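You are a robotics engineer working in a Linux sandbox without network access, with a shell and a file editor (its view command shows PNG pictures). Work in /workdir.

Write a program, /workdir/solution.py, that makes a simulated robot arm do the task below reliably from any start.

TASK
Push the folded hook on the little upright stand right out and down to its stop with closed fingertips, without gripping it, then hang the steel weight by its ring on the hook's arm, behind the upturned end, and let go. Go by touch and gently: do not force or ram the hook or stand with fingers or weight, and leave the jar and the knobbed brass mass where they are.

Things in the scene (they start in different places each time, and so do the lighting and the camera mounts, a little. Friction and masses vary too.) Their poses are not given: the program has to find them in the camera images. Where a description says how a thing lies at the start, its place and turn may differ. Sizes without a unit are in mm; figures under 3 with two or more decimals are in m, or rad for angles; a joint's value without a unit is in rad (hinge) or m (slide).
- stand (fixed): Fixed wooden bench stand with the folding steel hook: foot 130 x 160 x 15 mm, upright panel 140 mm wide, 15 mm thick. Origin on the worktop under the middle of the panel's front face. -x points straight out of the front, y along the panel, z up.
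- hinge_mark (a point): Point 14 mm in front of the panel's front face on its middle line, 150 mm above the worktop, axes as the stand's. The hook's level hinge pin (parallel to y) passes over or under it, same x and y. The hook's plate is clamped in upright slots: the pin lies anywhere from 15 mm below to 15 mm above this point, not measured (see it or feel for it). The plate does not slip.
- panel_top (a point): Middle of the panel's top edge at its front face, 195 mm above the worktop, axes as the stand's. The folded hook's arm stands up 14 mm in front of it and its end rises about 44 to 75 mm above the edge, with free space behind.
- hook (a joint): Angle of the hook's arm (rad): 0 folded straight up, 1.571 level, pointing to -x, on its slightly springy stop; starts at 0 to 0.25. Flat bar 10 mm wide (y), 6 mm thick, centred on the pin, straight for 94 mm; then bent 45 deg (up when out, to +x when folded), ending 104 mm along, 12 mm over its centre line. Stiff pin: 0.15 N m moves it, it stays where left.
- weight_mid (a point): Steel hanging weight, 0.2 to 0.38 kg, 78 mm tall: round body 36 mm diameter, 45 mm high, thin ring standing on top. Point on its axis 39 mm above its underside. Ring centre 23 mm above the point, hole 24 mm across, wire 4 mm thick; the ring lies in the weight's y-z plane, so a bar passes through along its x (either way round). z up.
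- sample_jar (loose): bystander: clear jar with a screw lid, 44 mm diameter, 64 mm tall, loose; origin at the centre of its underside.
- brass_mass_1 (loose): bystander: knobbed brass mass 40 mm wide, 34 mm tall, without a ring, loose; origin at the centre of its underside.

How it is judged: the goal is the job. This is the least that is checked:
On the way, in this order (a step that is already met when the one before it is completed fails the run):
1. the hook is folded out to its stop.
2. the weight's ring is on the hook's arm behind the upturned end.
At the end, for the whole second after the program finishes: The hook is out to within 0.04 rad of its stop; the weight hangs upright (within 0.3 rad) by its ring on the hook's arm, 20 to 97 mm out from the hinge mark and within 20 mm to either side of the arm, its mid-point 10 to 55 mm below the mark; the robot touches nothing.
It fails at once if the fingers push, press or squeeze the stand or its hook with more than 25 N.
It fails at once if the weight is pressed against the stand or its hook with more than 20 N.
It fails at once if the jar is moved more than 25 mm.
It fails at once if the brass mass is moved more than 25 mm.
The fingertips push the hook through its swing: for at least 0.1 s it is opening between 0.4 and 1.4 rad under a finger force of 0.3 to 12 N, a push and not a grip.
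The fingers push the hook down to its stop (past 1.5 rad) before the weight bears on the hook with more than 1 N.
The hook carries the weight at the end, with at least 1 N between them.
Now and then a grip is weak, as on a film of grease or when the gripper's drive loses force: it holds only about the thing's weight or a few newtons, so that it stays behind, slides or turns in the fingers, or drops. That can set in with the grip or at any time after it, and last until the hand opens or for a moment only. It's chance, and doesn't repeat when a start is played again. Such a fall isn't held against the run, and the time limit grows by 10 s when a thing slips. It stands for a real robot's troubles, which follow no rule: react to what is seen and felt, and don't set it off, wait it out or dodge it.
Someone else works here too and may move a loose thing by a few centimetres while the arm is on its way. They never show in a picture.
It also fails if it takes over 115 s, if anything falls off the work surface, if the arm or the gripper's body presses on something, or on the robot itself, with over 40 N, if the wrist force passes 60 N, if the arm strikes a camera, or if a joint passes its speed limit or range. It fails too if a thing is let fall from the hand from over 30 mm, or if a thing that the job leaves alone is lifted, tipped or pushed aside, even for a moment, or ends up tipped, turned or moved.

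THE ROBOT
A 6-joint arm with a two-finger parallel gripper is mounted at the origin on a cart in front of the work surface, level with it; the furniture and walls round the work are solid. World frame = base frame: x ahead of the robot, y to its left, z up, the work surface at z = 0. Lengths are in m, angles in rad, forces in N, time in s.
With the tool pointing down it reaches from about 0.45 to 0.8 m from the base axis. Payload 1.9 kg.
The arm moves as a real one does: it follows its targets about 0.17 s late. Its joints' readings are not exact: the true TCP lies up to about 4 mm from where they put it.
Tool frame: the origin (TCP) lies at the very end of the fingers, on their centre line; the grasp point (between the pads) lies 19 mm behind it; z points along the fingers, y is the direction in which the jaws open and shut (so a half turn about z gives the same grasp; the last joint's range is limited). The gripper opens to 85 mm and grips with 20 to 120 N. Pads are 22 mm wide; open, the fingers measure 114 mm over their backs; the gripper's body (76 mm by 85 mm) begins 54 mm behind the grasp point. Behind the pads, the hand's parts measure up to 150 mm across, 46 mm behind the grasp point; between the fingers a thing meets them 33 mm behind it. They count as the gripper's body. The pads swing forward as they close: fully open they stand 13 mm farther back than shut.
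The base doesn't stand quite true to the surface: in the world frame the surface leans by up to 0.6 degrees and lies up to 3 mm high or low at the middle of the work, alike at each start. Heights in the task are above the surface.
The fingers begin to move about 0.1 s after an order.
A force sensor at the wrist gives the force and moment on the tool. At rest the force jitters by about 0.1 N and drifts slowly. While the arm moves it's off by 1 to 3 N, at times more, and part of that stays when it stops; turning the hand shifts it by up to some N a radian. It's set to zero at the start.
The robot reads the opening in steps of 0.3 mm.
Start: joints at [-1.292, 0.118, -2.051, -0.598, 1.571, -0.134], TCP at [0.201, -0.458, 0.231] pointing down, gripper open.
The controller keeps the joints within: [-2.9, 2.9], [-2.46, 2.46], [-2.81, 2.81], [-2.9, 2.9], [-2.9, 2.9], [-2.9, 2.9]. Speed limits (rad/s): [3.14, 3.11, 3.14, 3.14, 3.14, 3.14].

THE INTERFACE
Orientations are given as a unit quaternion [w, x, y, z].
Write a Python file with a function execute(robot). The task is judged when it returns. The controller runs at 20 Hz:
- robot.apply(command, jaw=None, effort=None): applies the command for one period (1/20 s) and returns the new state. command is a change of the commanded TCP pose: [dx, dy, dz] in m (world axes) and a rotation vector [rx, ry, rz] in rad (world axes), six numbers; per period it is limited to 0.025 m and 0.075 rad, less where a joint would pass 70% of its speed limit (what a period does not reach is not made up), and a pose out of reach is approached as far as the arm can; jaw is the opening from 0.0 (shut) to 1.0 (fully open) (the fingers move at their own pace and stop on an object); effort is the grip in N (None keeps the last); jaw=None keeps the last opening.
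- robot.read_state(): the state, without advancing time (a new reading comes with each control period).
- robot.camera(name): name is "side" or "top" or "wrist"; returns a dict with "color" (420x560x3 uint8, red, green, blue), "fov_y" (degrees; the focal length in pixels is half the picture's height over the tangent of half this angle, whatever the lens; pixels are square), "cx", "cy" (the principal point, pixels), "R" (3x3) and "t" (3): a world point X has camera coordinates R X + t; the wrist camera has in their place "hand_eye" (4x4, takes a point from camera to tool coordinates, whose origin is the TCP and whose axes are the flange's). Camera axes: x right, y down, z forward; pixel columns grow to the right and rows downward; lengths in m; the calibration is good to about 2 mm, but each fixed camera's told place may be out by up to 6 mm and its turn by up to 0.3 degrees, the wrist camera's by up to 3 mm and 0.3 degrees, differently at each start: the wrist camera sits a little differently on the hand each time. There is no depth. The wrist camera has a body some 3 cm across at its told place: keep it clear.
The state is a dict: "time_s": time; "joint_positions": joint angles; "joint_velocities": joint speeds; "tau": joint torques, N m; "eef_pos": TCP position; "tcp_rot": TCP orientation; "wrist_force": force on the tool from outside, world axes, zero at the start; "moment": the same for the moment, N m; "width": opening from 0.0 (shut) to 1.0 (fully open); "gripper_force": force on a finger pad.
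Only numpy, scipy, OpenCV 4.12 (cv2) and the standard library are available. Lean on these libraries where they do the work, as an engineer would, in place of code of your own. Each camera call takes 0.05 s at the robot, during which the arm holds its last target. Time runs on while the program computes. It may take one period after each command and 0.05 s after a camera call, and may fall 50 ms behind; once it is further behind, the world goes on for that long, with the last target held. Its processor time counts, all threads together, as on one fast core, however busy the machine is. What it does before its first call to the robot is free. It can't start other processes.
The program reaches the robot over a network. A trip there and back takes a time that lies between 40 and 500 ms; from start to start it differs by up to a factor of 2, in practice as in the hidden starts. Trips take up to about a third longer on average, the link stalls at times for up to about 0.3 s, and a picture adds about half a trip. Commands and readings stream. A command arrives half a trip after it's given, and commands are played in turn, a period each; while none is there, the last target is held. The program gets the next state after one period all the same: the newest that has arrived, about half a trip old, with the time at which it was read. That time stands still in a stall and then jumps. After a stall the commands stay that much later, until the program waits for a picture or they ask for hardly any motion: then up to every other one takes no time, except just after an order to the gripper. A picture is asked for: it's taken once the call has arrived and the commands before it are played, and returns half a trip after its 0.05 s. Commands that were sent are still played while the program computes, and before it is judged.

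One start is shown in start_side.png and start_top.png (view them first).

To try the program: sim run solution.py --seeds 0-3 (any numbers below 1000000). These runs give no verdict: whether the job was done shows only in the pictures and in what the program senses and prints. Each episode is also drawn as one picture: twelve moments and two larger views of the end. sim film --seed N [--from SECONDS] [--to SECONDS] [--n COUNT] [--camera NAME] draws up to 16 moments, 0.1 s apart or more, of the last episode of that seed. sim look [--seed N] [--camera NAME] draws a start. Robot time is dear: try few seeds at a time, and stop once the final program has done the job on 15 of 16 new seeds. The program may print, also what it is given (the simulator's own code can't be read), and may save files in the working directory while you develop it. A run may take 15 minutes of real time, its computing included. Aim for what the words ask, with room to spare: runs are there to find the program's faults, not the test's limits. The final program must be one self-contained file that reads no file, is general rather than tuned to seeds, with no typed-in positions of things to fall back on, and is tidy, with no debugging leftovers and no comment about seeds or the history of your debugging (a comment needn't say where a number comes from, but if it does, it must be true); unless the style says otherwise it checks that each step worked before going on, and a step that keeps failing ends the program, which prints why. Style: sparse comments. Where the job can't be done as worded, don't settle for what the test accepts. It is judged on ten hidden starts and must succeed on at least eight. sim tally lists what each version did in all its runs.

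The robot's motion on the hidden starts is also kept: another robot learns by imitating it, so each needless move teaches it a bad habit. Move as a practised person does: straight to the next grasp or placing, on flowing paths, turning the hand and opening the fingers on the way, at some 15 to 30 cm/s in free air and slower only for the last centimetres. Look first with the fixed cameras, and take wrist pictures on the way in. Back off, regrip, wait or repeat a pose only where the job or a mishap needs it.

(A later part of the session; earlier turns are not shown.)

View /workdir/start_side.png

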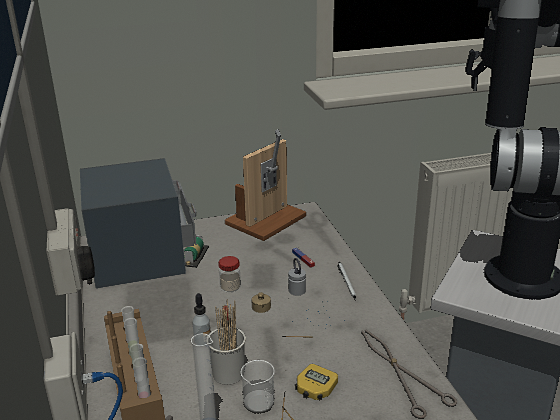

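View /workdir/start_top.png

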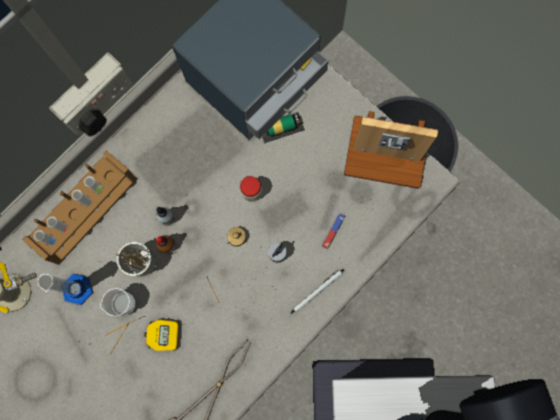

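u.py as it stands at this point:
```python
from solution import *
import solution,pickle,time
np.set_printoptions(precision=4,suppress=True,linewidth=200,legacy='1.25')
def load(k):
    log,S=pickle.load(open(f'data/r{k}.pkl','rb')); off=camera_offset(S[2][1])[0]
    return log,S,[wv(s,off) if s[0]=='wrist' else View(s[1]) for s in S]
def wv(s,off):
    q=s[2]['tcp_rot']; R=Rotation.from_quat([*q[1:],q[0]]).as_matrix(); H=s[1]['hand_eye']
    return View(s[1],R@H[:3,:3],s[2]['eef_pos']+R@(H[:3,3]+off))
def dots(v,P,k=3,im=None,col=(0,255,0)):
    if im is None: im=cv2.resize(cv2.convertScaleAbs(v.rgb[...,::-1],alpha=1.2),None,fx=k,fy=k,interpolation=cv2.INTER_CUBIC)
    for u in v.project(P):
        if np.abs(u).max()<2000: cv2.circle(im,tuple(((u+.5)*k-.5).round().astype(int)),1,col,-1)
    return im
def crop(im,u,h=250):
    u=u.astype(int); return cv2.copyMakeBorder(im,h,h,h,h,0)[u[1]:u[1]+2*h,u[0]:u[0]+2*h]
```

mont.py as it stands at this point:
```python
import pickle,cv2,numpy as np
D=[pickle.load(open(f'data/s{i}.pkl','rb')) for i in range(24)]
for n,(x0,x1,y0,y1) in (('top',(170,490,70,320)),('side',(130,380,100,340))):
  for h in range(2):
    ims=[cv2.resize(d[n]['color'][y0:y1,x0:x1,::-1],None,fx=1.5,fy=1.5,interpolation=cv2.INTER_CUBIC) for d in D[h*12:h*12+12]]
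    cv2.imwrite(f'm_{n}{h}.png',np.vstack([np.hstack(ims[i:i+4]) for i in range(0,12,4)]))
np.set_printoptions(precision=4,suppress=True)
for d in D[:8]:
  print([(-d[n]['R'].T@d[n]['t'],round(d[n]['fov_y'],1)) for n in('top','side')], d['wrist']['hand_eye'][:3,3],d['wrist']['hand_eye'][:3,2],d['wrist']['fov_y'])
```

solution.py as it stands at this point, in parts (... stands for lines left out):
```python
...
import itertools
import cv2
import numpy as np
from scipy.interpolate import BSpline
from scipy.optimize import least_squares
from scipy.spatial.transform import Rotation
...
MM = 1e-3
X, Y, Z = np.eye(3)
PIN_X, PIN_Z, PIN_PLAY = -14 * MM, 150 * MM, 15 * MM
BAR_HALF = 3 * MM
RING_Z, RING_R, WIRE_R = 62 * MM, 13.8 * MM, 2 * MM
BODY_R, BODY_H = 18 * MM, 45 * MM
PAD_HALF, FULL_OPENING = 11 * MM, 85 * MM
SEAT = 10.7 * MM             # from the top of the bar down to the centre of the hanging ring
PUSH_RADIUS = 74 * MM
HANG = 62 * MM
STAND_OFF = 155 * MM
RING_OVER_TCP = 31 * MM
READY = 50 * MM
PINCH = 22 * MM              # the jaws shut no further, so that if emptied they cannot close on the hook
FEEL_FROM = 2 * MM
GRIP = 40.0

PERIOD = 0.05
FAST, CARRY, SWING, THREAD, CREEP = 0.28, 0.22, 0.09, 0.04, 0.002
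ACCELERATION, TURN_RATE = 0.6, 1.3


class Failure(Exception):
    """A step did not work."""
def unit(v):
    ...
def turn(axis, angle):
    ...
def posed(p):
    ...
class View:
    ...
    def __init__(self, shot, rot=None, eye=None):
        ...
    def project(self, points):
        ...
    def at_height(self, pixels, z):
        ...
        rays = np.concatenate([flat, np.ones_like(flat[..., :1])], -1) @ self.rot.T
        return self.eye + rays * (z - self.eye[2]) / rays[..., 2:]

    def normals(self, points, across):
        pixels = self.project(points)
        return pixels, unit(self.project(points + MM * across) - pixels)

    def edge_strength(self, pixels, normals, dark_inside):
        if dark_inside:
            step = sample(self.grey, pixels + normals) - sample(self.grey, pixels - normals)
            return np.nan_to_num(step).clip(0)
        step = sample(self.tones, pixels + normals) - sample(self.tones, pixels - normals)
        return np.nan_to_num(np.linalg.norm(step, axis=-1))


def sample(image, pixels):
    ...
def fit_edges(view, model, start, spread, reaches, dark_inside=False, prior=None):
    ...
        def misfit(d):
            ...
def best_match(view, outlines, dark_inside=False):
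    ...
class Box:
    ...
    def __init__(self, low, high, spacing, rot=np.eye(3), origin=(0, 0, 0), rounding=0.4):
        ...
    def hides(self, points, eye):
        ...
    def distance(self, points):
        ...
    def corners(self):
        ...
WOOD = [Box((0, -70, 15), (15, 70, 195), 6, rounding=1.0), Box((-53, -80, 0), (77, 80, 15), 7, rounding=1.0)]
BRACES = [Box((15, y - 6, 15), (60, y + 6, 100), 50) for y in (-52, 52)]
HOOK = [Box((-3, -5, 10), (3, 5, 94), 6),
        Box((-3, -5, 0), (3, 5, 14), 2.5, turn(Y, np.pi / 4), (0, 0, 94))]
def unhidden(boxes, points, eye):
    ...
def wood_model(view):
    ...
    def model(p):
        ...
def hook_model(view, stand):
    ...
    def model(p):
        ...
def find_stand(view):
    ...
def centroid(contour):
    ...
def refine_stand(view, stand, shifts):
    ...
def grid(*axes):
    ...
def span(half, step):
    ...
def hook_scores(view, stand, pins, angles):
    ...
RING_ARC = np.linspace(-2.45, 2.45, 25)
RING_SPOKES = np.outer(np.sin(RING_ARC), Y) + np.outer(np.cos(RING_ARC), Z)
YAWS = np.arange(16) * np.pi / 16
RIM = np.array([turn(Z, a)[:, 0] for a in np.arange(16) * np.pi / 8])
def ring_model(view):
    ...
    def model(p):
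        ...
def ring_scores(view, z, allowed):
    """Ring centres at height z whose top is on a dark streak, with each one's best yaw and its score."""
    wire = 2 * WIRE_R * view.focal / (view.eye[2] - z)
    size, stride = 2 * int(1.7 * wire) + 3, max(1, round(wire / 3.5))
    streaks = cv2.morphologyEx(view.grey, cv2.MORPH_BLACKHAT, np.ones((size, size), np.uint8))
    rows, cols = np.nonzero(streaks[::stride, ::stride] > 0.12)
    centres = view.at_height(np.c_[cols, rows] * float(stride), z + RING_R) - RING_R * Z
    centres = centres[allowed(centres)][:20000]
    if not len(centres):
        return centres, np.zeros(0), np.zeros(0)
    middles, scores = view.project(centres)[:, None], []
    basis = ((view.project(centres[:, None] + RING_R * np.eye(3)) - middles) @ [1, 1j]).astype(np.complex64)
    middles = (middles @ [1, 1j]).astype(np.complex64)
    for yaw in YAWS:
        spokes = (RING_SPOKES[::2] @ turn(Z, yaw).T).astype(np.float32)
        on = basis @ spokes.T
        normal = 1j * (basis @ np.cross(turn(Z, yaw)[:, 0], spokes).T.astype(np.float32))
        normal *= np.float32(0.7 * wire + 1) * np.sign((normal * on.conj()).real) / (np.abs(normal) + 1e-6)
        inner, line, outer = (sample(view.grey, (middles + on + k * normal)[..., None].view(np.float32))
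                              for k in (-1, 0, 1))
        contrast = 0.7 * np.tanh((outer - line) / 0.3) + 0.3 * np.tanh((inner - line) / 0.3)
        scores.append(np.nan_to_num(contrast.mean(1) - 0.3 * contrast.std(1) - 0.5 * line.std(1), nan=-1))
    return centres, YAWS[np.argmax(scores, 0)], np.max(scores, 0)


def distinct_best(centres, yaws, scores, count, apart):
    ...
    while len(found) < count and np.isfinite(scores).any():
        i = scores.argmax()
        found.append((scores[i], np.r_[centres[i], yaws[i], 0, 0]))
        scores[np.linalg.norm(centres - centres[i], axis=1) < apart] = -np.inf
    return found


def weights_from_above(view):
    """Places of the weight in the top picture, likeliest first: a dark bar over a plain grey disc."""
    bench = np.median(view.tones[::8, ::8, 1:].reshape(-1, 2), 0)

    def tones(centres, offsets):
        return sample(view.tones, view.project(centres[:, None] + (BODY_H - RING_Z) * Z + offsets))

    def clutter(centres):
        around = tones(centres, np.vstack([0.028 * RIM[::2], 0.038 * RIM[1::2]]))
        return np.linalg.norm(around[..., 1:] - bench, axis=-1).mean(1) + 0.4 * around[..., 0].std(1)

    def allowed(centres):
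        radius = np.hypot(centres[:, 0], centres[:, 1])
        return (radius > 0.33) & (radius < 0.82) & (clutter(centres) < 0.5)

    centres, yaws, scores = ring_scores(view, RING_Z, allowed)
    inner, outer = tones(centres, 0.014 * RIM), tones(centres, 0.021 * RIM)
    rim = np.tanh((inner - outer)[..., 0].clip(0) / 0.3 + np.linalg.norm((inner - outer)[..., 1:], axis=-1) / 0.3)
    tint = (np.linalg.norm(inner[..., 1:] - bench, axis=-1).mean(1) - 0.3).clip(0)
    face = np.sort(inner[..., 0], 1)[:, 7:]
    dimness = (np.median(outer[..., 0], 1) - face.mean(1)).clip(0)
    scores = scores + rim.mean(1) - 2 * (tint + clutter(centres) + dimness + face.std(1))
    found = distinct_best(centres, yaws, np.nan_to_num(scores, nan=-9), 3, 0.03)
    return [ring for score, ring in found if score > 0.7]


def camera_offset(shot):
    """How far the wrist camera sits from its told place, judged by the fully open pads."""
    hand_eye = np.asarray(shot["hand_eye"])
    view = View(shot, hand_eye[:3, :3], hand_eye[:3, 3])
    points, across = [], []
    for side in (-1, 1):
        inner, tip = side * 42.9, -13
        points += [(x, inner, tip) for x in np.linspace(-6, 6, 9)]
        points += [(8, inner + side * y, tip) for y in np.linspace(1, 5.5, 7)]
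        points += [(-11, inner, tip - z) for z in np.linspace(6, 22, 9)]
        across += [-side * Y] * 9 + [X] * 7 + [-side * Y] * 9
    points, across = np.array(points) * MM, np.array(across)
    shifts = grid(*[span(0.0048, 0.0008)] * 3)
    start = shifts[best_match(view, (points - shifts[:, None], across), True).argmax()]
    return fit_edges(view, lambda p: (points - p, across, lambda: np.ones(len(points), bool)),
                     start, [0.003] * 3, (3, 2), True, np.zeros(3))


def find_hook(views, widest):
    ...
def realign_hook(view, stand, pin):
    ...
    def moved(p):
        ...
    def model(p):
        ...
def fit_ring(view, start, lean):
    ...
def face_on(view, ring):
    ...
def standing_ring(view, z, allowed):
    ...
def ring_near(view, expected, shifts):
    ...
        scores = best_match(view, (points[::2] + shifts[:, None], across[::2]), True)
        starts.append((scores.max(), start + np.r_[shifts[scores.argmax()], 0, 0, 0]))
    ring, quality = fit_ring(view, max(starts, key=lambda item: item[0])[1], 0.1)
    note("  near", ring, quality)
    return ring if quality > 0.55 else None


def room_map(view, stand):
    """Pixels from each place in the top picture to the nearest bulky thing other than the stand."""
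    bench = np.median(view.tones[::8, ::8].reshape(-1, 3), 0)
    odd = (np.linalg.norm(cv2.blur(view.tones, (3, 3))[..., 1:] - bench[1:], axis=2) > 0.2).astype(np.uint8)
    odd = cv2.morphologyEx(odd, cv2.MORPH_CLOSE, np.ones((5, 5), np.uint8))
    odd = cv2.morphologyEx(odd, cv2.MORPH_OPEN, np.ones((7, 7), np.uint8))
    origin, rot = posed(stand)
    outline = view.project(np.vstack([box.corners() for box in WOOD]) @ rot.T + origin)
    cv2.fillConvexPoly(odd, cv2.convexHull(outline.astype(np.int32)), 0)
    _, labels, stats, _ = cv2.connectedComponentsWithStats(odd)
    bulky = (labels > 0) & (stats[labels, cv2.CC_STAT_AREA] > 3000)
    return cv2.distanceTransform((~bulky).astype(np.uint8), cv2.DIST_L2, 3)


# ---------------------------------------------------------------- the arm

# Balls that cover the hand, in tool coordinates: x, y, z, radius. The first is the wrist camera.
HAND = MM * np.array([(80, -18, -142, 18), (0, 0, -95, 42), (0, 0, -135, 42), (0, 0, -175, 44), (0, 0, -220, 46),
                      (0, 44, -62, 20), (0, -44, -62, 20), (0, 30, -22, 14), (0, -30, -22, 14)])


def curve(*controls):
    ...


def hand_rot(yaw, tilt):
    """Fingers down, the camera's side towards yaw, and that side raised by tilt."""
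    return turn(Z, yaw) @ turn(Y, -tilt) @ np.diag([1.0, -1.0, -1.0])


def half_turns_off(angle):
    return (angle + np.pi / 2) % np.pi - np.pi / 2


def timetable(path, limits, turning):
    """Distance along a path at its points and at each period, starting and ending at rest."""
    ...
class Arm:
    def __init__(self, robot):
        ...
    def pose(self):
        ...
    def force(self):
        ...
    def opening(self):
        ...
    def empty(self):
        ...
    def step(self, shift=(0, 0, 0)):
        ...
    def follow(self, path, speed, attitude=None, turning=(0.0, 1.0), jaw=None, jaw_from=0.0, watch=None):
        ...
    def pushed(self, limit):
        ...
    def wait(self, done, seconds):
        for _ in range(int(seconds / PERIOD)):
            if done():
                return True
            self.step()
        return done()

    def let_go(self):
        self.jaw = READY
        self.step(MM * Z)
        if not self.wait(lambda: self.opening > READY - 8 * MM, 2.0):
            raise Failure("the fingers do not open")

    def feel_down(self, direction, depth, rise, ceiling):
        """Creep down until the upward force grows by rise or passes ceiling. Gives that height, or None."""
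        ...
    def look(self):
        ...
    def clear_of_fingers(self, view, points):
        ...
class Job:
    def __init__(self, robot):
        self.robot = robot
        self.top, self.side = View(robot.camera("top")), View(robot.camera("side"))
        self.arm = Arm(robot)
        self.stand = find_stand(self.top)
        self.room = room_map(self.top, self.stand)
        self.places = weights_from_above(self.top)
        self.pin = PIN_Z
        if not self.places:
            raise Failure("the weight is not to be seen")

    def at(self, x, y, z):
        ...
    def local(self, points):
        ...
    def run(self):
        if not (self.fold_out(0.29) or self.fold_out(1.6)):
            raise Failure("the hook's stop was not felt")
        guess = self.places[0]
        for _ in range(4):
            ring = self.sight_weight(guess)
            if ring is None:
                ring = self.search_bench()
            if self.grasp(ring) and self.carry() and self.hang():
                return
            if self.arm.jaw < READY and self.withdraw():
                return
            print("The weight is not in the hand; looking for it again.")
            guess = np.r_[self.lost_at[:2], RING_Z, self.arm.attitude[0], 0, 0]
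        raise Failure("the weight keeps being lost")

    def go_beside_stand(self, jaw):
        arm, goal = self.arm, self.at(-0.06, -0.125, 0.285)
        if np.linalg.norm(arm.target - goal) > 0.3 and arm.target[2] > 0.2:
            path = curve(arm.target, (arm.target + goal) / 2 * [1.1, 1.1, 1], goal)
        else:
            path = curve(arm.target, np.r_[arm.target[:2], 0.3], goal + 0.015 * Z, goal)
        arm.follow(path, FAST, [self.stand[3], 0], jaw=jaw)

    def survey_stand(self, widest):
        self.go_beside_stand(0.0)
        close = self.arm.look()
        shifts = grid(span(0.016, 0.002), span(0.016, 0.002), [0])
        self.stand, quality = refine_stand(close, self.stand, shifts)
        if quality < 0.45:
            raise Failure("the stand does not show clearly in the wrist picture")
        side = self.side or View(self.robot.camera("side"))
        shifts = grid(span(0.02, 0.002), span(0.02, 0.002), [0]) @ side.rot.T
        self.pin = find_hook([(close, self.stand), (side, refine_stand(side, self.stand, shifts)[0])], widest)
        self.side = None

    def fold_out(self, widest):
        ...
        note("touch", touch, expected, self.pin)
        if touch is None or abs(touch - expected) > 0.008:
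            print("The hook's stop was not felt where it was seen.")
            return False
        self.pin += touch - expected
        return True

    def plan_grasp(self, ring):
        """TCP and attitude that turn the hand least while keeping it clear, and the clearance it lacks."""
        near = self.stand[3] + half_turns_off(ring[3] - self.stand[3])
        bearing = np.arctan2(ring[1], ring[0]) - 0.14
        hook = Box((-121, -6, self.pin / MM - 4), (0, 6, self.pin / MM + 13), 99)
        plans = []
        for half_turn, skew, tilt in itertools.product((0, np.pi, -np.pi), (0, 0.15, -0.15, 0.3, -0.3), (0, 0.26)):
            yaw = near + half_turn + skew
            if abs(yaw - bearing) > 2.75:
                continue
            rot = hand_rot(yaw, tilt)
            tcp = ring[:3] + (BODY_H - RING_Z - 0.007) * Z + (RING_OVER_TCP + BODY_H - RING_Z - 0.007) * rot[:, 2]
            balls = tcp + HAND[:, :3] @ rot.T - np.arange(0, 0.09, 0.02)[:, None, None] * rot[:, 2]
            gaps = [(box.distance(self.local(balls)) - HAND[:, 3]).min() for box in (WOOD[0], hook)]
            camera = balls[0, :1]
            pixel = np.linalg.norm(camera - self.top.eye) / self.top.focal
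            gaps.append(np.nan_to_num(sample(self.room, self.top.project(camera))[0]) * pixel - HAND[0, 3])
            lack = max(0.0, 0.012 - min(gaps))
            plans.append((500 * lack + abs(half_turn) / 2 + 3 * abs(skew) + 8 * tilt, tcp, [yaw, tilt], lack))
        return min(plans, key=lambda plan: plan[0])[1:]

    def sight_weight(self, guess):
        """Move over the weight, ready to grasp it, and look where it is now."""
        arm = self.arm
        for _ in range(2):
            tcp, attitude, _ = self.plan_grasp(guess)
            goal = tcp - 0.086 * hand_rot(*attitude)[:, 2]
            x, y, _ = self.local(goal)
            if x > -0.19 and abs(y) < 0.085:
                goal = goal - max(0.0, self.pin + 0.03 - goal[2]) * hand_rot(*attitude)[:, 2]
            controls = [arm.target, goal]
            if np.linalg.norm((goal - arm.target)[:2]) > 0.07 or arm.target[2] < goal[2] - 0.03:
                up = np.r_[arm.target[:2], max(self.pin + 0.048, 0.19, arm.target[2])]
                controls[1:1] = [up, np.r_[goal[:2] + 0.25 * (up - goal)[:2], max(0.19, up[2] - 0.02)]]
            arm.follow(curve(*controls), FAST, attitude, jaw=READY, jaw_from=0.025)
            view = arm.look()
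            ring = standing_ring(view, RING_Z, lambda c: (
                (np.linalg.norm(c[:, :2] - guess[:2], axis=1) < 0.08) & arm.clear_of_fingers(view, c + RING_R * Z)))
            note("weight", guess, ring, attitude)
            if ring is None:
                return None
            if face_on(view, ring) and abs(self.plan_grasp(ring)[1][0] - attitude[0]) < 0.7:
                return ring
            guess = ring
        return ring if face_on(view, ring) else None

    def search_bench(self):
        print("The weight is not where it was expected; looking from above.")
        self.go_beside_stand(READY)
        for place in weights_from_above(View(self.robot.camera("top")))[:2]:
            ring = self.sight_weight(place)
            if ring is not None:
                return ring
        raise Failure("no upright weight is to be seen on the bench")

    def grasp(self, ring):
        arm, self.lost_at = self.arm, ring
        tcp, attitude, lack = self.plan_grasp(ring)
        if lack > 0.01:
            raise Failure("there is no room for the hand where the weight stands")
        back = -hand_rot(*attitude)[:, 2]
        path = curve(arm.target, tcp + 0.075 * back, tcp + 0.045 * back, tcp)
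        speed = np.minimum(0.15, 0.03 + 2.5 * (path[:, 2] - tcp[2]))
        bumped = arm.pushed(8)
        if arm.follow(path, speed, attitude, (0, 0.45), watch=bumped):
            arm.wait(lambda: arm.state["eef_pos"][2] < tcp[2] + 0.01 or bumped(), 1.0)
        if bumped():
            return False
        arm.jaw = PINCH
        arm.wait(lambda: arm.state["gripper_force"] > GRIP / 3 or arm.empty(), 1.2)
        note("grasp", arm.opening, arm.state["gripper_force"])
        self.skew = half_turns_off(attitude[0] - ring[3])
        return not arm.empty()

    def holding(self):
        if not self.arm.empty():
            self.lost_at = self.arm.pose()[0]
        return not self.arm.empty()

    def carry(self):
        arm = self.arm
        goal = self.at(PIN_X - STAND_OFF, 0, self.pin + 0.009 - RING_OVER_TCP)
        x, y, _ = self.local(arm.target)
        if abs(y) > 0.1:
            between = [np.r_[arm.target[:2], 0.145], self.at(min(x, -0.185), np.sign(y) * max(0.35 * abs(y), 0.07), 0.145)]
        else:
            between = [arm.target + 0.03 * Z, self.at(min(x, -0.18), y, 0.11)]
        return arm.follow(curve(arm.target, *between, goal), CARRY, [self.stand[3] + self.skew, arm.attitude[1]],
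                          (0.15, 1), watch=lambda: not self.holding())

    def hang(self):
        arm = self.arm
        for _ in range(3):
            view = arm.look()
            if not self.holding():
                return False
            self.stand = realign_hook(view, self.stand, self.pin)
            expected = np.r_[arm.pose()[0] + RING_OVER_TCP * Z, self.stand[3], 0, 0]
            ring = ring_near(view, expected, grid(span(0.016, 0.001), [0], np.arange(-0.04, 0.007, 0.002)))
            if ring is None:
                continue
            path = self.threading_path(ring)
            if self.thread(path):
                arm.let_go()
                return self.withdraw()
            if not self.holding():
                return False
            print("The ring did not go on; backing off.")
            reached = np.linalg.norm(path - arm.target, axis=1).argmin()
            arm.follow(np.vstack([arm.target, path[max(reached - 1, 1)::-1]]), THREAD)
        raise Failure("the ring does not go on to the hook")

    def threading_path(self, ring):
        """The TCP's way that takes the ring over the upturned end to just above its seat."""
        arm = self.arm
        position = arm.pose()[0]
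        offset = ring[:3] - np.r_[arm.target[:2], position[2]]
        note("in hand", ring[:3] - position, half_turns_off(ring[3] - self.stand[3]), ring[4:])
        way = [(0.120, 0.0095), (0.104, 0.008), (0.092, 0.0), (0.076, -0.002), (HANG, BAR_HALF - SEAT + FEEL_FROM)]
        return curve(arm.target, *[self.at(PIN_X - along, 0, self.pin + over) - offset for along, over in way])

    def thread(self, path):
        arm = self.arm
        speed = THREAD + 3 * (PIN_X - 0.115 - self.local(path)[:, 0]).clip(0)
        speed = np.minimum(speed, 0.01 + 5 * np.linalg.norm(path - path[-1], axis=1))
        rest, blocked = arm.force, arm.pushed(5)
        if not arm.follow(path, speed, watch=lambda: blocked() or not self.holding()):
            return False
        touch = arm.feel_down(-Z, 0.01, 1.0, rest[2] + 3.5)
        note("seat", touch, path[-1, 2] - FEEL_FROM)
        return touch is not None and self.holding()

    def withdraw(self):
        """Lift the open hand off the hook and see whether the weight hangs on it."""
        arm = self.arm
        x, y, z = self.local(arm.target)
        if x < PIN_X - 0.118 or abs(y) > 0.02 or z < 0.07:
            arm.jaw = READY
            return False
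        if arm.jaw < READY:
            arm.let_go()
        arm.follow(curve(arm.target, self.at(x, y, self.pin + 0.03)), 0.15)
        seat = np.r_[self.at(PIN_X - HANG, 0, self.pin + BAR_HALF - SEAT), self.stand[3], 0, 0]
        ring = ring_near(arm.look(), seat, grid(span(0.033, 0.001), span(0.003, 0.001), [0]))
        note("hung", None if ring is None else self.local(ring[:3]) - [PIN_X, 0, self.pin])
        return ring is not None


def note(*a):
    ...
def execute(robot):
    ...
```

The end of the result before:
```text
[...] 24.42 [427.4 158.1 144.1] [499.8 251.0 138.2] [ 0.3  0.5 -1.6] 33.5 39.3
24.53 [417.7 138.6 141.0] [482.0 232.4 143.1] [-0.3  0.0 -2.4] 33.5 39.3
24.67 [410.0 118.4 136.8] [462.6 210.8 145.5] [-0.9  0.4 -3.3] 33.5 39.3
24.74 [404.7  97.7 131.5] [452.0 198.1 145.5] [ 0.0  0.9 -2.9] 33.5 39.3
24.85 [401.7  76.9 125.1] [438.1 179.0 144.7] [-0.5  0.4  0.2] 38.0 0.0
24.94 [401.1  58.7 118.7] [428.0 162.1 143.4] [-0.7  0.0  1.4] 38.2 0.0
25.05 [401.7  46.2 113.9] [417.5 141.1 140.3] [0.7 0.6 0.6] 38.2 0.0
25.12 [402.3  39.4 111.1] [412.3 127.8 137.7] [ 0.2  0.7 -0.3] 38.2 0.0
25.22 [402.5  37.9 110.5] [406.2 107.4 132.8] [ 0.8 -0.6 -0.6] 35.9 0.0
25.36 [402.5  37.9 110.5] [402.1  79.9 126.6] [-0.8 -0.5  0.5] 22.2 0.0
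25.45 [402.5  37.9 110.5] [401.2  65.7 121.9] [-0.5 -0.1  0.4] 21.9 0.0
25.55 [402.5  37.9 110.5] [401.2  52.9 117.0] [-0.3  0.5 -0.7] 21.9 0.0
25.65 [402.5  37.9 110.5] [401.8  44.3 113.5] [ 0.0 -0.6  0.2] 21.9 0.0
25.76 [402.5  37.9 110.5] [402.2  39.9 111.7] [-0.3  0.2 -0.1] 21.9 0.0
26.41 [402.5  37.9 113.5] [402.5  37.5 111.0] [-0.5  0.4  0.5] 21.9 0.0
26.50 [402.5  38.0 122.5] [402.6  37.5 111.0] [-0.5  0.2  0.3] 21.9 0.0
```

```bash
cd /workdir; python3 - <<'E'
s=open('solution.py').read()
def rep(a,b):
    global s
    assert s.count(a)==1,(a,s.count(a)); s=s.replace(a,b)
def between(a,b,new):
    global s
    i=s.index(a); j=s.index(b,i); s=s[:i]+new+s[j:]
rep('''    def edge_strength(self''','''    def streaks(self, size):
        """How much darker each pixel is than its surroundings, for things under size pixels wide."""
        return cv2.morphologyEx(self.grey, cv2.MORPH_BLACKHAT, np.ones((size, size), np.uint8))

    def edge_strength(self''')
rep('''    streaks = cv2.morphologyEx(view.grey, cv2.MORPH_BLACKHAT, np.ones((size, size), np.uint8))
    rows, cols = np.nonzero(streaks[::stride''','''    rows, cols = np.nonzero(view.streaks(size)[::stride''')
rep('''    def allowed(centres):
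        radius = np.hypot(centres[:, 0], centres[:, 1])
        return (radius > 0.33) & (radius < 0.82) & (clutter(centres) < 0.5)

    centres, yaws, scores = ring_scores(view, RING_Z, allowed)
''','''    centres, yaws, scores = ring_scores(view, RING_Z, lambda c: in_reach(c) & (clutter(c) < 0.5))
    if not len(centres):
        return []
''')
rep('''def weights_from_above''','''def in_reach(points):
    radius = np.hypot(points[:, 0], points[:, 1])
    return (radius > 0.33) & (radius < 0.82)


def weights_from_above''')
rep('''def camera_offset''','''def lying_weight(view, earlier):
    """The middle of the toppled weight's body and the heading of its ring, or None."""
    dark = np.tanh(view.streaks(7) / 0.3)
    changed = cv2.blur(np.linalg.norm(view.tones - earlier.tones, axis=2), (3, 3)) > 0.12
    rows, cols = np.nonzero((dark > 0.3) & changed)
    tips = view.at_height(np.c_[cols, rows].astype(float), BODY_R)
    tips = tips[in_reach(tips)][:6000]
    if not len(tips):
        return None
    bench = np.median(view.tones[::8, ::8, 1:].reshape(-1, 2), 0)
    best = (-np.inf, None, None)
    for heading in np.arange(48) * np.pi / 24:
        rot = turn(Z, heading)
        axis = rot[:, 0]
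        middles = (tips - (RING_Z + RING_R - BODY_H / 2) * axis)[:, None]
        sight = unit(view.eye - middles)
        side = unit(np.cross(sight, axis))
        flanks = [best_match(view, (middles + np.outer(span(0.018, 0.009), axis) + k * BODY_R * side, k * side))
                  for k in (-1, 1)]
        ends = [best_match(view, (middles + k * BODY_H / 2 * axis + np.c_[[-0.013, -0.009, 0.009, 0.013]] * side, axis))
                for k in (-1, 1)]
        spokes = [RING_SPOKES[::3] @ (rot @ turn(Y, np.pi / 2) @ turn(Z, roll)).T for roll in YAWS[::2]]
        ring = np.max([sample(dark, view.project(tips[:, None] + RING_R * (spoke - axis))).mean(1)
                       for spoke in spokes], 0)
        body = sample(view.tones, view.project(middles + np.outer(span(0.016, 0.004), axis)))
        doubt = 2 * body[..., 0].std(1) + 3 * (np.linalg.norm(body[..., 1:] - bench, axis=-1).mean(1) - 0.3).clip(0)
        scores = np.nan_to_num(ring + np.minimum(*flanks) + np.mean(ends, 0) / 2 - doubt, nan=-9)
        best = max(best, (scores.max(), middles[scores.argmax(), 0], heading), key=lambda item: item[0])
    note("lying", best)
    return best[1:] if best[0] > 1.1 else None


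def camera_offset''')
between('def room_map','# ---------------------------------------------------------------- the arm','''def room_maps(view, stand):
    """Pixels from each place in the top picture to the nearest bulky thing, and to any thing but the stand."""
    bench = np.median(view.tones[::8, ::8].reshape(-1, 3), 0)
    odd = (np.linalg.norm(cv2.blur(view.tones, (3, 3))[..., 1:] - bench[1:], axis=2) > 0.2).astype(np.uint8)
    odd = cv2.morphologyEx(odd, cv2.MORPH_CLOSE, np.ones((5, 5), np.uint8))
    odd = cv2.morphologyEx(odd, cv2.MORPH_OPEN, np.ones((7, 7), np.uint8))
    origin, rot = posed(stand)
    outline = view.project(np.vstack([box.corners() for box in WOOD]) @ rot.T + origin)
    cv2.fillConvexPoly(odd, cv2.convexHull(outline.astype(np.int32)), 0)
    _, labels, stats, _ = cv2.connectedComponentsWithStats(odd)
    bulky = (labels > 0) & (stats[labels, cv2.CC_STAT_AREA] > 3000)
    vivid = (np.linalg.norm(view.tones[..., 1:] - bench[1:], axis=2) > 0.45).astype(np.uint8)
    small = cv2.morphologyEx(vivid, cv2.MORPH_OPEN, cv2.getStructuringElement(cv2.MORPH_ELLIPSE, (11, 11))) & odd
    return [cv2.distanceTransform((mask == 0).astype(np.uint8), cv2.DIST_L2, 3) for mask in (bulky, small)]


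''')
rep('''def half_turns_off''','''def reachable(tcp, rot):
    """Whether the arm takes this pose with its wrist well off the bench and its last joint in range."""
    wrist = tcp - 0.224 * rot[:, 2]
    plane = turn(Z, np.arctan2(wrist[1], wrist[0]) - np.arcsin(min(1.0, 0.067 / np.hypot(*wrist[:2]))))
    link = unit(np.cross(rot[:, 2], plane[:, 1]))
    out, _, height = (wrist - 0.214 * link) @ plane
    return (out > 0.13 and height > 0.13 and 0.17 < np.hypot(out, height - 0.264) < 0.63
            and link @ rot[:, 0] > np.cos(2.8) and abs(rot[:, 2] @ plane[:, 1]) < 0.9)


def half_turns_off''')
rep("self.room = room_map(self.top, self.stand)","self.room = room_maps(self.top, self.stand)")
between('    def plan_grasp','    def sight_weight','''    def crowding(self, tcp, rot):
        """The clearance that the hand lacks on its way in along the fingers, from fixed and from loose things."""
        balls = tcp + HAND[:, :3] @ rot.T - np.arange(0, 0.09, 0.02)[:, None, None] * rot[:, 2]
        hook = Box((-121, -6, self.pin / MM - 4), (0, 6, self.pin / MM + 13), 99)
        gaps = [box.distance(self.local(balls)) for box in (*WOOD, hook)]
        pixel = np.linalg.norm(balls - self.top.eye, axis=-1) / self.top.focal
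        bulky, small = (np.nan_to_num(sample(room, self.top.project(balls))) * pixel for room in self.room)
        fixed = np.min([*gaps, np.hypot(bulky, (balls[..., 2] - TALL).clip(0))], 0)
        loose = np.hypot(small, (balls[..., 2] - LOW).clip(0))
        return max(0.0, 0.01 - (fixed - HAND[:, 3]).min()), max(0.0, 0.003 - (loose - HAND[:, 3]).min())

    def plan_grasp(self, ring):
        """TCP and attitude that turn the hand least while keeping it clear, and the clearance it lacks."""
        near = self.stand[3] + half_turns_off(ring[3] - self.stand[3])
        bearing = np.arctan2(ring[1], ring[0]) - 0.14
        plans = []
        for tilt, half_turn, skew in itertools.product((0, 0.26), (0, np.pi, -np.pi), (0, 0.15, -0.15, 0.3, -0.3)):
            yaw = near + half_turn + skew
            rot = hand_rot(yaw, tilt)
            tcp = ring[:3] + (BODY_H - RING_Z - 0.007) * Z + (RING_OVER_TCP + BODY_H - RING_Z - 0.007) * rot[:, 2]
            cost = 0.4 * abs(yaw - self.arm.attitude[0]) + 0.15 * abs(yaw - self.stand[3]) + 3 * abs(skew) + 8 * tilt
            if abs(yaw - bearing) < 2.75 and all(cost < plan[0] for plan in plans) and reachable(tcp, rot):
                fixed, loose = self.crowding(tcp, rot)
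                plans.append((cost + 500 * fixed + 150 * loose, tcp, [yaw, tilt], fixed))
        if not plans:
            raise Failure("the weight is out of reach")
        return min(plans, key=lambda plan: plan[0])[1:]

''')
between('    def search_bench','    def holding','''    def search_bench(self):
        """With the arm aside, find the weight from above, standing it up if it has toppled."""
        print("The weight is not where it was expected; looking from above.")
        self.go_beside_stand(READY)
        seen = None
        for _ in range(8):
            view = View(self.robot.camera("top"), self.top.rot, self.top.eye)
            earlier, seen = seen, lying_weight(view, self.top)
            if seen is None or (earlier is not None and np.linalg.norm(seen[0] - earlier[0]) < 0.003):
                break
        self.room = room_maps(view, self.stand)
        if seen is not None:
            return self.stand_up(*seen)
        places = weights_from_above(view)
        if not places:
            raise Failure("the weight is not to be seen on the bench")
        return places[0]

    def plan_righting(self, middle, heading):
        """A leaning grasp of the toppled weight and a leaning release that has it (nearly) upright."""
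        hold = middle + 0.005 * turn(Z, heading)[:, 0]
        bearing = np.arctan2(hold[1], hold[0]) - 0.14
        yaw = bearing + np.clip((heading - bearing + np.pi) % (2 * np.pi) - np.pi, -2.72, 2.72)
        plans = []
        for lean, spot, new_yaw in itertools.product((0.78, 0.6, 0.42, 0.3), (hold, self.places[0]),
                                                     bearing + span(2.6, 0.26)):
            pick, put = np.array([yaw, -lean]), np.array([new_yaw, min(np.pi / 2 - lean, 1.1)])
            short = np.pi / 2 - lean - put[1]
            height = (BODY_H / 2 + 0.005) * np.cos(short) + BODY_R * np.sin(short)
            start = hold + 0.007 * hand_rot(*pick)[:, 2]
            end = np.r_[spot[:2], height] + 0.007 * hand_rot(*put)[:, 2]
            poses = [(start, pick), (end, put)] + [
                (np.r_[(start + u * (end - start))[:2], OVER_ALL], pick + u * (put - pick)) for u in np.linspace(0, 1, 5)]
            if all(reachable(tcp, hand_rot(*attitude)) for tcp, attitude in poses):
                lack = sum(self.crowding(start, hand_rot(*pick)) + self.crowding(end, hand_rot(*put)))
                cost = 500 * lack + 0.3 * abs(new_yaw - yaw) + 2 * put[1] + 5 * short + 3 * np.linalg.norm(end - start)
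                plans.append((cost, lack, start, pick, end, put))
        if not plans or min(plan[1] for plan in plans) > 0.015:
            raise Failure("there is no room to stand the toppled weight up")
        return min(plans, key=lambda plan: plan[0])[2:]

    def stand_up(self, middle, heading):
        """Returns where the weight should be standing afterwards."""
        print("The weight has toppled; standing it up.")
        arm = self.arm
        start, pick, end, put = self.plan_righting(middle, heading)
        note("righting", start, pick, end, put)
        ready = start - 0.086 * hand_rot(*pick)[:, 2]
        arm.follow(curve(arm.target, np.r_[ready[:2], arm.target[2]], ready), CARRY, pick, (0.1, 0.85), jaw=READY + 0.012)
        spot = start
        if self.close_on(start, pick):
            path = curve(start, np.r_[start[:2], OVER_ALL], np.r_[start[:2], OVER_ALL] + 0.03 * (end - start) + MM * Z)
            if arm.follow(path, CARRY, watch=arm.empty):
                arm.follow(curve(arm.target, np.r_[end[:2], OVER_ALL - 0.02]), CARRY, put)
                path = curve(arm.target, end + 0.005 * Z)
                arm.follow(path, np.minimum(CARRY, 0.008 + 3 * (path[:, 2] - path[-1, 2])), watch=arm.pushed(8))
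                note("down", arm.feel_down(-2 * Z, 0.016, 1.5, arm.force[2] + 6), end[2])
                spot = end - 0.007 * hand_rot(*put)[:, 2]
        arm.let_go(READY + 0.012)
        back = arm.target - 0.07 * hand_rot(*arm.attitude)[:, 2]
        arm.follow(curve(arm.target, back, np.r_[back[:2], OVER_ALL]), CARRY)
        return np.r_[spot[:2], RING_Z, self.stand[3], 0, 0]

    def grasp(self, ring):
        tcp, attitude, lack = self.plan_grasp(ring)
        if lack > 0.012:
            raise Failure("there is no room for the hand where the weight stands")
        self.lost_at, self.skew = ring, half_turns_off(attitude[0] - ring[3])
        return self.close_on(tcp, attitude)

    def close_on(self, tcp, attitude):
        arm, back = self.arm, -hand_rot(*attitude)[:, 2]
        path = curve(arm.target, tcp + 0.075 * back, tcp + 0.045 * back, tcp)
        speed = np.minimum(0.15, 0.03 + 2.5 * (path[:, 2] - tcp[2]))
        bumped = arm.pushed(8)
        if arm.follow(path, speed, attitude, (0, 0.45), watch=bumped):
            arm.wait(lambda: arm.state["eef_pos"][2] < tcp[2] + 0.008 or bumped(), 1.0)
        if bumped():
            return False
        arm.jaw = PINCH
        arm.wait(lambda: arm.state["gripper_force"] > GRIP / 3 or arm.empty(), 1.5)
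        note("grasp", arm.opening, arm.state["gripper_force"])
        return not arm.empty()

''')
between('        guess = self.places[0]\n','    def go_beside','''        guess = self.places[0]
        for _ in range(6):
            ring = self.sight_weight(guess)
            if ring is None:
                guess = self.search_bench()
                continue
            if self.grasp(ring) and self.carry() and self.hang():
                return
            print("The weight is neither in the hand nor on the hook; looking for it again.")
            guess = np.r_[self.lost_at[:2], RING_Z, self.arm.attitude[0] - self.skew, 0, 0]
        raise Failure("the weight keeps being lost")

''')
rep('''            if self.thread(path):
                arm.let_go()
                return self.withdraw()
            if not self.holding():
                return False
''','''            if self.thread(path) or not self.holding():
                return self.release()
''')
between('    def withdraw','        seat = np.r_','''    def release(self):
        """Open the hand, lift it off the hook and see whether the weight hangs there."""
        arm = self.arm
        arm.let_go(READY)
        x, y, _ = self.local(arm.target)
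        arm.follow(curve(arm.target, self.at(x, y, self.pin + 0.03)), 0.15)
        if x < PIN_X - 0.11:
            return False
''')
rep('''    def let_go(self):
        self.jaw = READY
''','''    def let_go(self, jaw):
        self.jaw = jaw
''')
rep("self.opening > READY - 8 * MM","self.opening > jaw - 8 * MM")
rep("GRIP = 40.0\n","GRIP = 40.0\nLOW, TALL, OVER_ALL = 0.066, 0.18, 0.22   # heights allowed for small things, bulky things and the stand\n")
rep('''        self.stand, quality = refine_stand(close, self.stand, shifts)
''','''        rough = self.at(0, 0, 0.1)
        self.stand, quality = refine_stand(close, self.stand, shifts)
''')
rep('''        side = self.side or''','''        error = (self.at(0, 0, 0.1) - rough) * [1, 1, 0]
        self.top.eye = self.top.eye + error
        self.places = [place + np.r_[error, 0, 0, 0] for place in self.places]
        side = self.side or''')
rep("self.pin = PIN_Z\n","self.pin = PIN_Z\n        self.lost_at, self.skew = None, 0.0\n")
open('solution.py','w').write(s)
E
cat > t10.py <<'E'
from u import *
log,S,V=load(25); t=time.time(); print(lying_weight(V[-1],V[0]),time.time()-t, V[-1].at_height(np.array([[241.,258.]]),.018))
print(weights_from_above(V[-1]))
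solution.note=lambda *a:None
for k in list(range(26)):
    log,S,V=load(k); j=Job.__new__(Job); j.top=V[0]; j.stand=find_stand(V[0]); j.room=room_maps(V[0],j.stand); w=weights_from_above(V[0])
    r=j.at(0,0,.1); j.stand=refine_stand(V[3],j.stand,grid(span(.016,.002),span(.016,.002),[0]))[0]; e=(j.at(0,0,.1)-r)*[1,1,0]; j.top.eye=j.top.eye+e; j.pin=.15
    j.arm=Arm.__new__(Arm); j.arm.attitude=np.array([j.stand[3],0]); g=w[0]+np.r_[e,0,0,0]
    ring=standing_ring(V[4],RING_Z,lambda c:np.linalg.norm(c[:,:2]-g[:2],axis=1)<.045)
    t=time.time(); p=j.plan_grasp(g); 
    print(k,len(w),((ring-w[0])[:2]*1e3).round(1),((ring-g)[:2]*1e3).round(1),g[:2],np.round(p[1],2),round(half_turns_off(p[1][0]-g[3]),2),np.round(j.crowding(p[0],hand_rot(*p[1])),3),round(time.time()-t,3))
E
OMP_NUM_THREADS=1 python3 t10.py
```

```text
lying (1.6286072, array([ 0.6166, -0.2187,  0.018 ]), 0.0)
(array([ 0.6166, -0.2187,  0.018 ]), 0.0) 1.0731801986694336 [[0.3655 0.3064 0.018 ]]
[]
0 1 [-6.5  0.6] [-2.9 -0.7] [0.4459 0.2558] [-0.98  0.  ] 0.0 [0. 0.] 0.002
1 2 [ 5.6 -9.3] [ 1.2 -1.1] [0.6111 0.372 ] [-0.09  0.26] 0.3 [0.012 0.   ] 0.012
2 2 [  7.1 -11.6] [12.4 -9.2] [0.4918 0.2913] [-0.59  0.  ] 0.0 [0. 0.] 0.002
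3 1 [-13.2  23.6] [-11.7  18.5] [0.5005 0.2648] [1.37 0.  ] 0.0 [0. 0.] 0.002
4 1 [ 3.5 -2.3] [-2. -1.] [0.4041 0.2392] [-0.2  0. ] -0.0 [0. 0.] 0.002
5 1 [-1.6  0.6] [-3.6  2.1] [0.5335 0.4483] [-1.57  0.  ] 0.0 [0. 0.] 0.002
6 1 [-3.2 -0. ] [-0.8 -1.6] [0.4777 0.3027] [0.59 0.  ] 0.0 [0. 0.] 0.002
7 1 [-5.8 -1.3] [-1.9  0.3] [0.4674 0.2011] [-0.98  0.  ] 0.0 [0. 0.] 0.002
8 1 [ 8.3 14. ] [ 7.5 13.1] [0.4551 0.2953] [1.57 0.  ] 0.0 [0. 0.] 0.002
9 1 [-27.8 -12.2] [-22.2 -10.1] [0.4621 0.2704] [0.59 0.  ] 0.0 [0. 0.] 0.002
10 1 [-1.2 -2.7] [-1.3  1. ] [0.4045 0.3353] [-1.18  0.  ] 0.0 [0. 0.] 0.002
11 3 [ 6.2 -1.5] [-1.1 -0.6] [0.4181 0.3274] [0.98 0.  ] 0.0 [0. 0.] 0.002
12 1 [-4.2 -5.7] [-3.5 -2.3] [0.3775 0.2287] [-0.39  0.  ] 0.0 [0. 0.] 0.002
13 1 [-25.  -29.9] [-20.6 -27. ] [0.3987 0.3083] [-1.57  0.  ] 0.0 [0. 0.] 0.002
14 1 [ 0.  -8.1] [-1.4 -0.9] [0.4623 0.3652] [1.37 0.  ] 0.0 [0. 0.] 0.002
15 1 [-2.  -5.1] [-1.5 -1. ] [0.3714 0.4334] [0.98 0.  ] -0.0 [0. 0.] 0.002
16 1 [19.7 -2. ] [17.6 -5. ] [0.4504 0.2264] [-1.18  0.  ] 0.0 [0. 0.] 0.002
17 1 [ 4.7 -3.6] [-1.7  1.6] [0.4032 0.2289] [1.18 0.  ] -0.0 [0. 0.] 0.002
18 1 [27.7 10.4] [28.6 17.7] [0.4157 0.3898] [-0.39  0.  ] 0.0 [0. 0.] 0.002
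19 1 [-4.  -8.8] [-1.3  0.7] [0.5416 0.3629] [-1.57  0.  ] 0.0 [0. 0.] 0.002
20 2 [-24.3  21. ] [-24.4  15.3] [0.3415 0.2569] [1.18 0.  ] 0.0 [0. 0.] 0.002
21 1 [-9.1 -7.8] [-2.7 -1.4] [0.4481 0.272 ] [0. 0.] 0.0 [0. 0.] 0.002
22 1 [-2.7  1.4] [-3.6 -0.5] [0.3778 0.3043] [0.39 0.  ] 0.0 [0. 0.] 0.002
23 2 [16.1 20.6] [16.9 17.4] [0.4575 0.3608] [-0.79  0.  ] 0.0 [0. 0.] 0.002
24 1 [-26. -24.] [-31.3 -14. ] [0.552  0.2906] [-0.79  0.  ] 0.0 [0. 0.] 0.002
25 1 [3.9 0.3] [-1.5  0. ] [0.5485 0.2958] [-0.3  0. ] -0.3 [0.001 0.   ] 0.004
```

```bash
cd /workdir; python3 - <<'E'
s=open('solution.py').read()
def rep(a,b):
    global s
    assert s.count(a)==1,(a,s.count(a)); s=s.replace(a,b)
rep('''        pixel = np.linalg.norm(balls - self.top.eye, axis=-1) / self.top.focal
        bulky, small = (np.nan_to_num(sample(room, self.top.project(balls))) * pixel for room in self.room)
''','''        bulky, small = (np.nan_to_num(sample(room, self.top.project(balls * [1, 1, 0] + z * Z)))
                        * self.top.eye[2] / self.top.focal for room, z in zip(self.room, (0.0, 0.05)))
''')
rep('''    tips = tips[in_reach(tips)][:6000]
''','''    around = sample(view.tones, view.project(tips[:, None] + 0.045 * RIM)) if len(tips) else np.zeros((0, 1, 3))
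    bench = np.median(view.tones[::8, ::8].reshape(-1, 3), 0)
    on_bench = (np.linalg.norm(around[..., 1:] - bench[1:], axis=-1) < 0.16) & (around[..., 0] > bench[0] - 0.8)
    tips = tips[in_reach(tips) & (on_bench.mean(1) > 0.5)][:6000]
''')
rep('''    bench = np.median(view.tones[::8, ::8, 1:].reshape(-1, 2), 0)
    best = (-np.inf''','''    best = (-np.inf''')
rep('''        doubt = 2 * body[..., 0].std(1) + 3 * (np.linalg.norm(body[..., 1:] - bench, axis=-1).mean(1) - 0.3).clip(0)
''','''        tint = (np.linalg.norm(body[..., 1:] - bench[1:], axis=-1).mean(1) - 0.3).clip(0)
        doubt = 2 * body[..., 0].std(1) + 3 * tint + 2 * (bench[0] - body[..., 0].mean(1)).clip(0)
''')
open('solution.py','w').write(s)
E
cat >> t10.py <<'E'
solution.note=print
D=[View(pickle.load(open(f'data/s{i}.pkl','rb'))['top']) for i in range(24)]
for i in range(0,24): lying_weight(D[i],D[i-1])
E
OMP_NUM_THREADS=1 python3 t10.py | awk 'NR<6||NR>27'
```

```text
lying (1.5650114, array([0.3619, 0.3096, 0.018 ]), 3.272492347489368)
(array([0.3619, 0.3096, 0.018 ]), 3.272492347489368) 0.6196513175964355 [[0.3655 0.3064 0.018 ]]
[]
0 1 [-6.5  0.6] [-2.9 -0.7] [0.4459 0.2558] [-0.98  0.  ] 0.0 [0. 0.] 0.002
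1 2 [ 5.6 -9.3] [ 1.2 -1.1] [0.6111 0.372 ] [2.75 0.  ] 0.0 [0. 0.] 0.005
24 1 [-26. -24.] [-31.3 -14. ] [0.552  0.2906] [-0.79  0.  ] 0.0 [0. 0.] 0.002
25 1 [3.9 0.3] [-1.5  0. ] [0.5485 0.2958] [-0.  0.] 0.0 [0. 0.] 0.002
lying (1.6744293, array([0.7781, 0.1957, 0.018 ]), 2.748893571891069)
lying (1.7127578, array([0.7827, 0.1912, 0.018 ]), 2.748893571891069)
lying (1.8070767, array([0.7802, 0.1988, 0.018 ]), 2.748893571891069)
lying (1.7269177, array([0.7734, 0.1922, 0.018 ]), 2.748893571891069)
lying (1.8559977, array([0.7784, 0.1792, 0.018 ]), 2.6179938779914944)
lying (1.7955242, array([0.778 , 0.1907, 0.018 ]), 2.748893571891069)
lying (1.7442404, array([0.777 , 0.1964, 0.018 ]), 2.748893571891069)
lying (1.8619149, array([0.7906, 0.1803, 0.018 ]), 2.6179938779914944)
lying (1.817449, array([0.6347, 0.06  , 0.018 ]), 1.4398966328953218)
lying (1.8415117, array([0.777 , 0.2052, 0.018 ]), 5.105088062083413)
lying (1.571899, array([0.7739, 0.1999, 0.018 ]), 2.748893571891069)
lying (1.7809228, array([0.7673, 0.1954, 0.018 ]), 2.748893571891069)
lying (1.8561507, array([0.7904, 0.1844, 0.018 ]), 2.748893571891069)
lying (1.6425714, array([0.7803, 0.1993, 0.018 ]), 2.748893571891069)
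lying (1.602114, array([0.6585, 0.0456, 0.018 ]), 1.4398966328953218)
lying (1.7405019, array([0.7875, 0.1825, 0.018 ]), 2.6179938779914944)
lying (1.8646189, array([0.7881, 0.1759, 0.018 ]), 2.748893571891069)
lying (1.7413366, array([0.7612, 0.2063, 0.018 ]), 5.105088062083413)
lying (1.7589574, array([0.7749, 0.2044, 0.018 ]), 2.748893571891069)
lying (1.7971883, array([0.7779, 0.2071, 0.018 ]), 2.748893571891069)
lying (1.8069525, array([0.3422, 0.6691, 0.018 ]), 1.0471975511965976)
lying (1.7392249, array([0.7975, 0.1874, 0.018 ]), 2.748893571891069)
lying (1.8373498, array([0.7891, 0.1788, 0.018 ]), 2.748893571891069)
lying (1.6897994, array([0.7751, 0.1911, 0.018 ]), 2.748893571891069)
```

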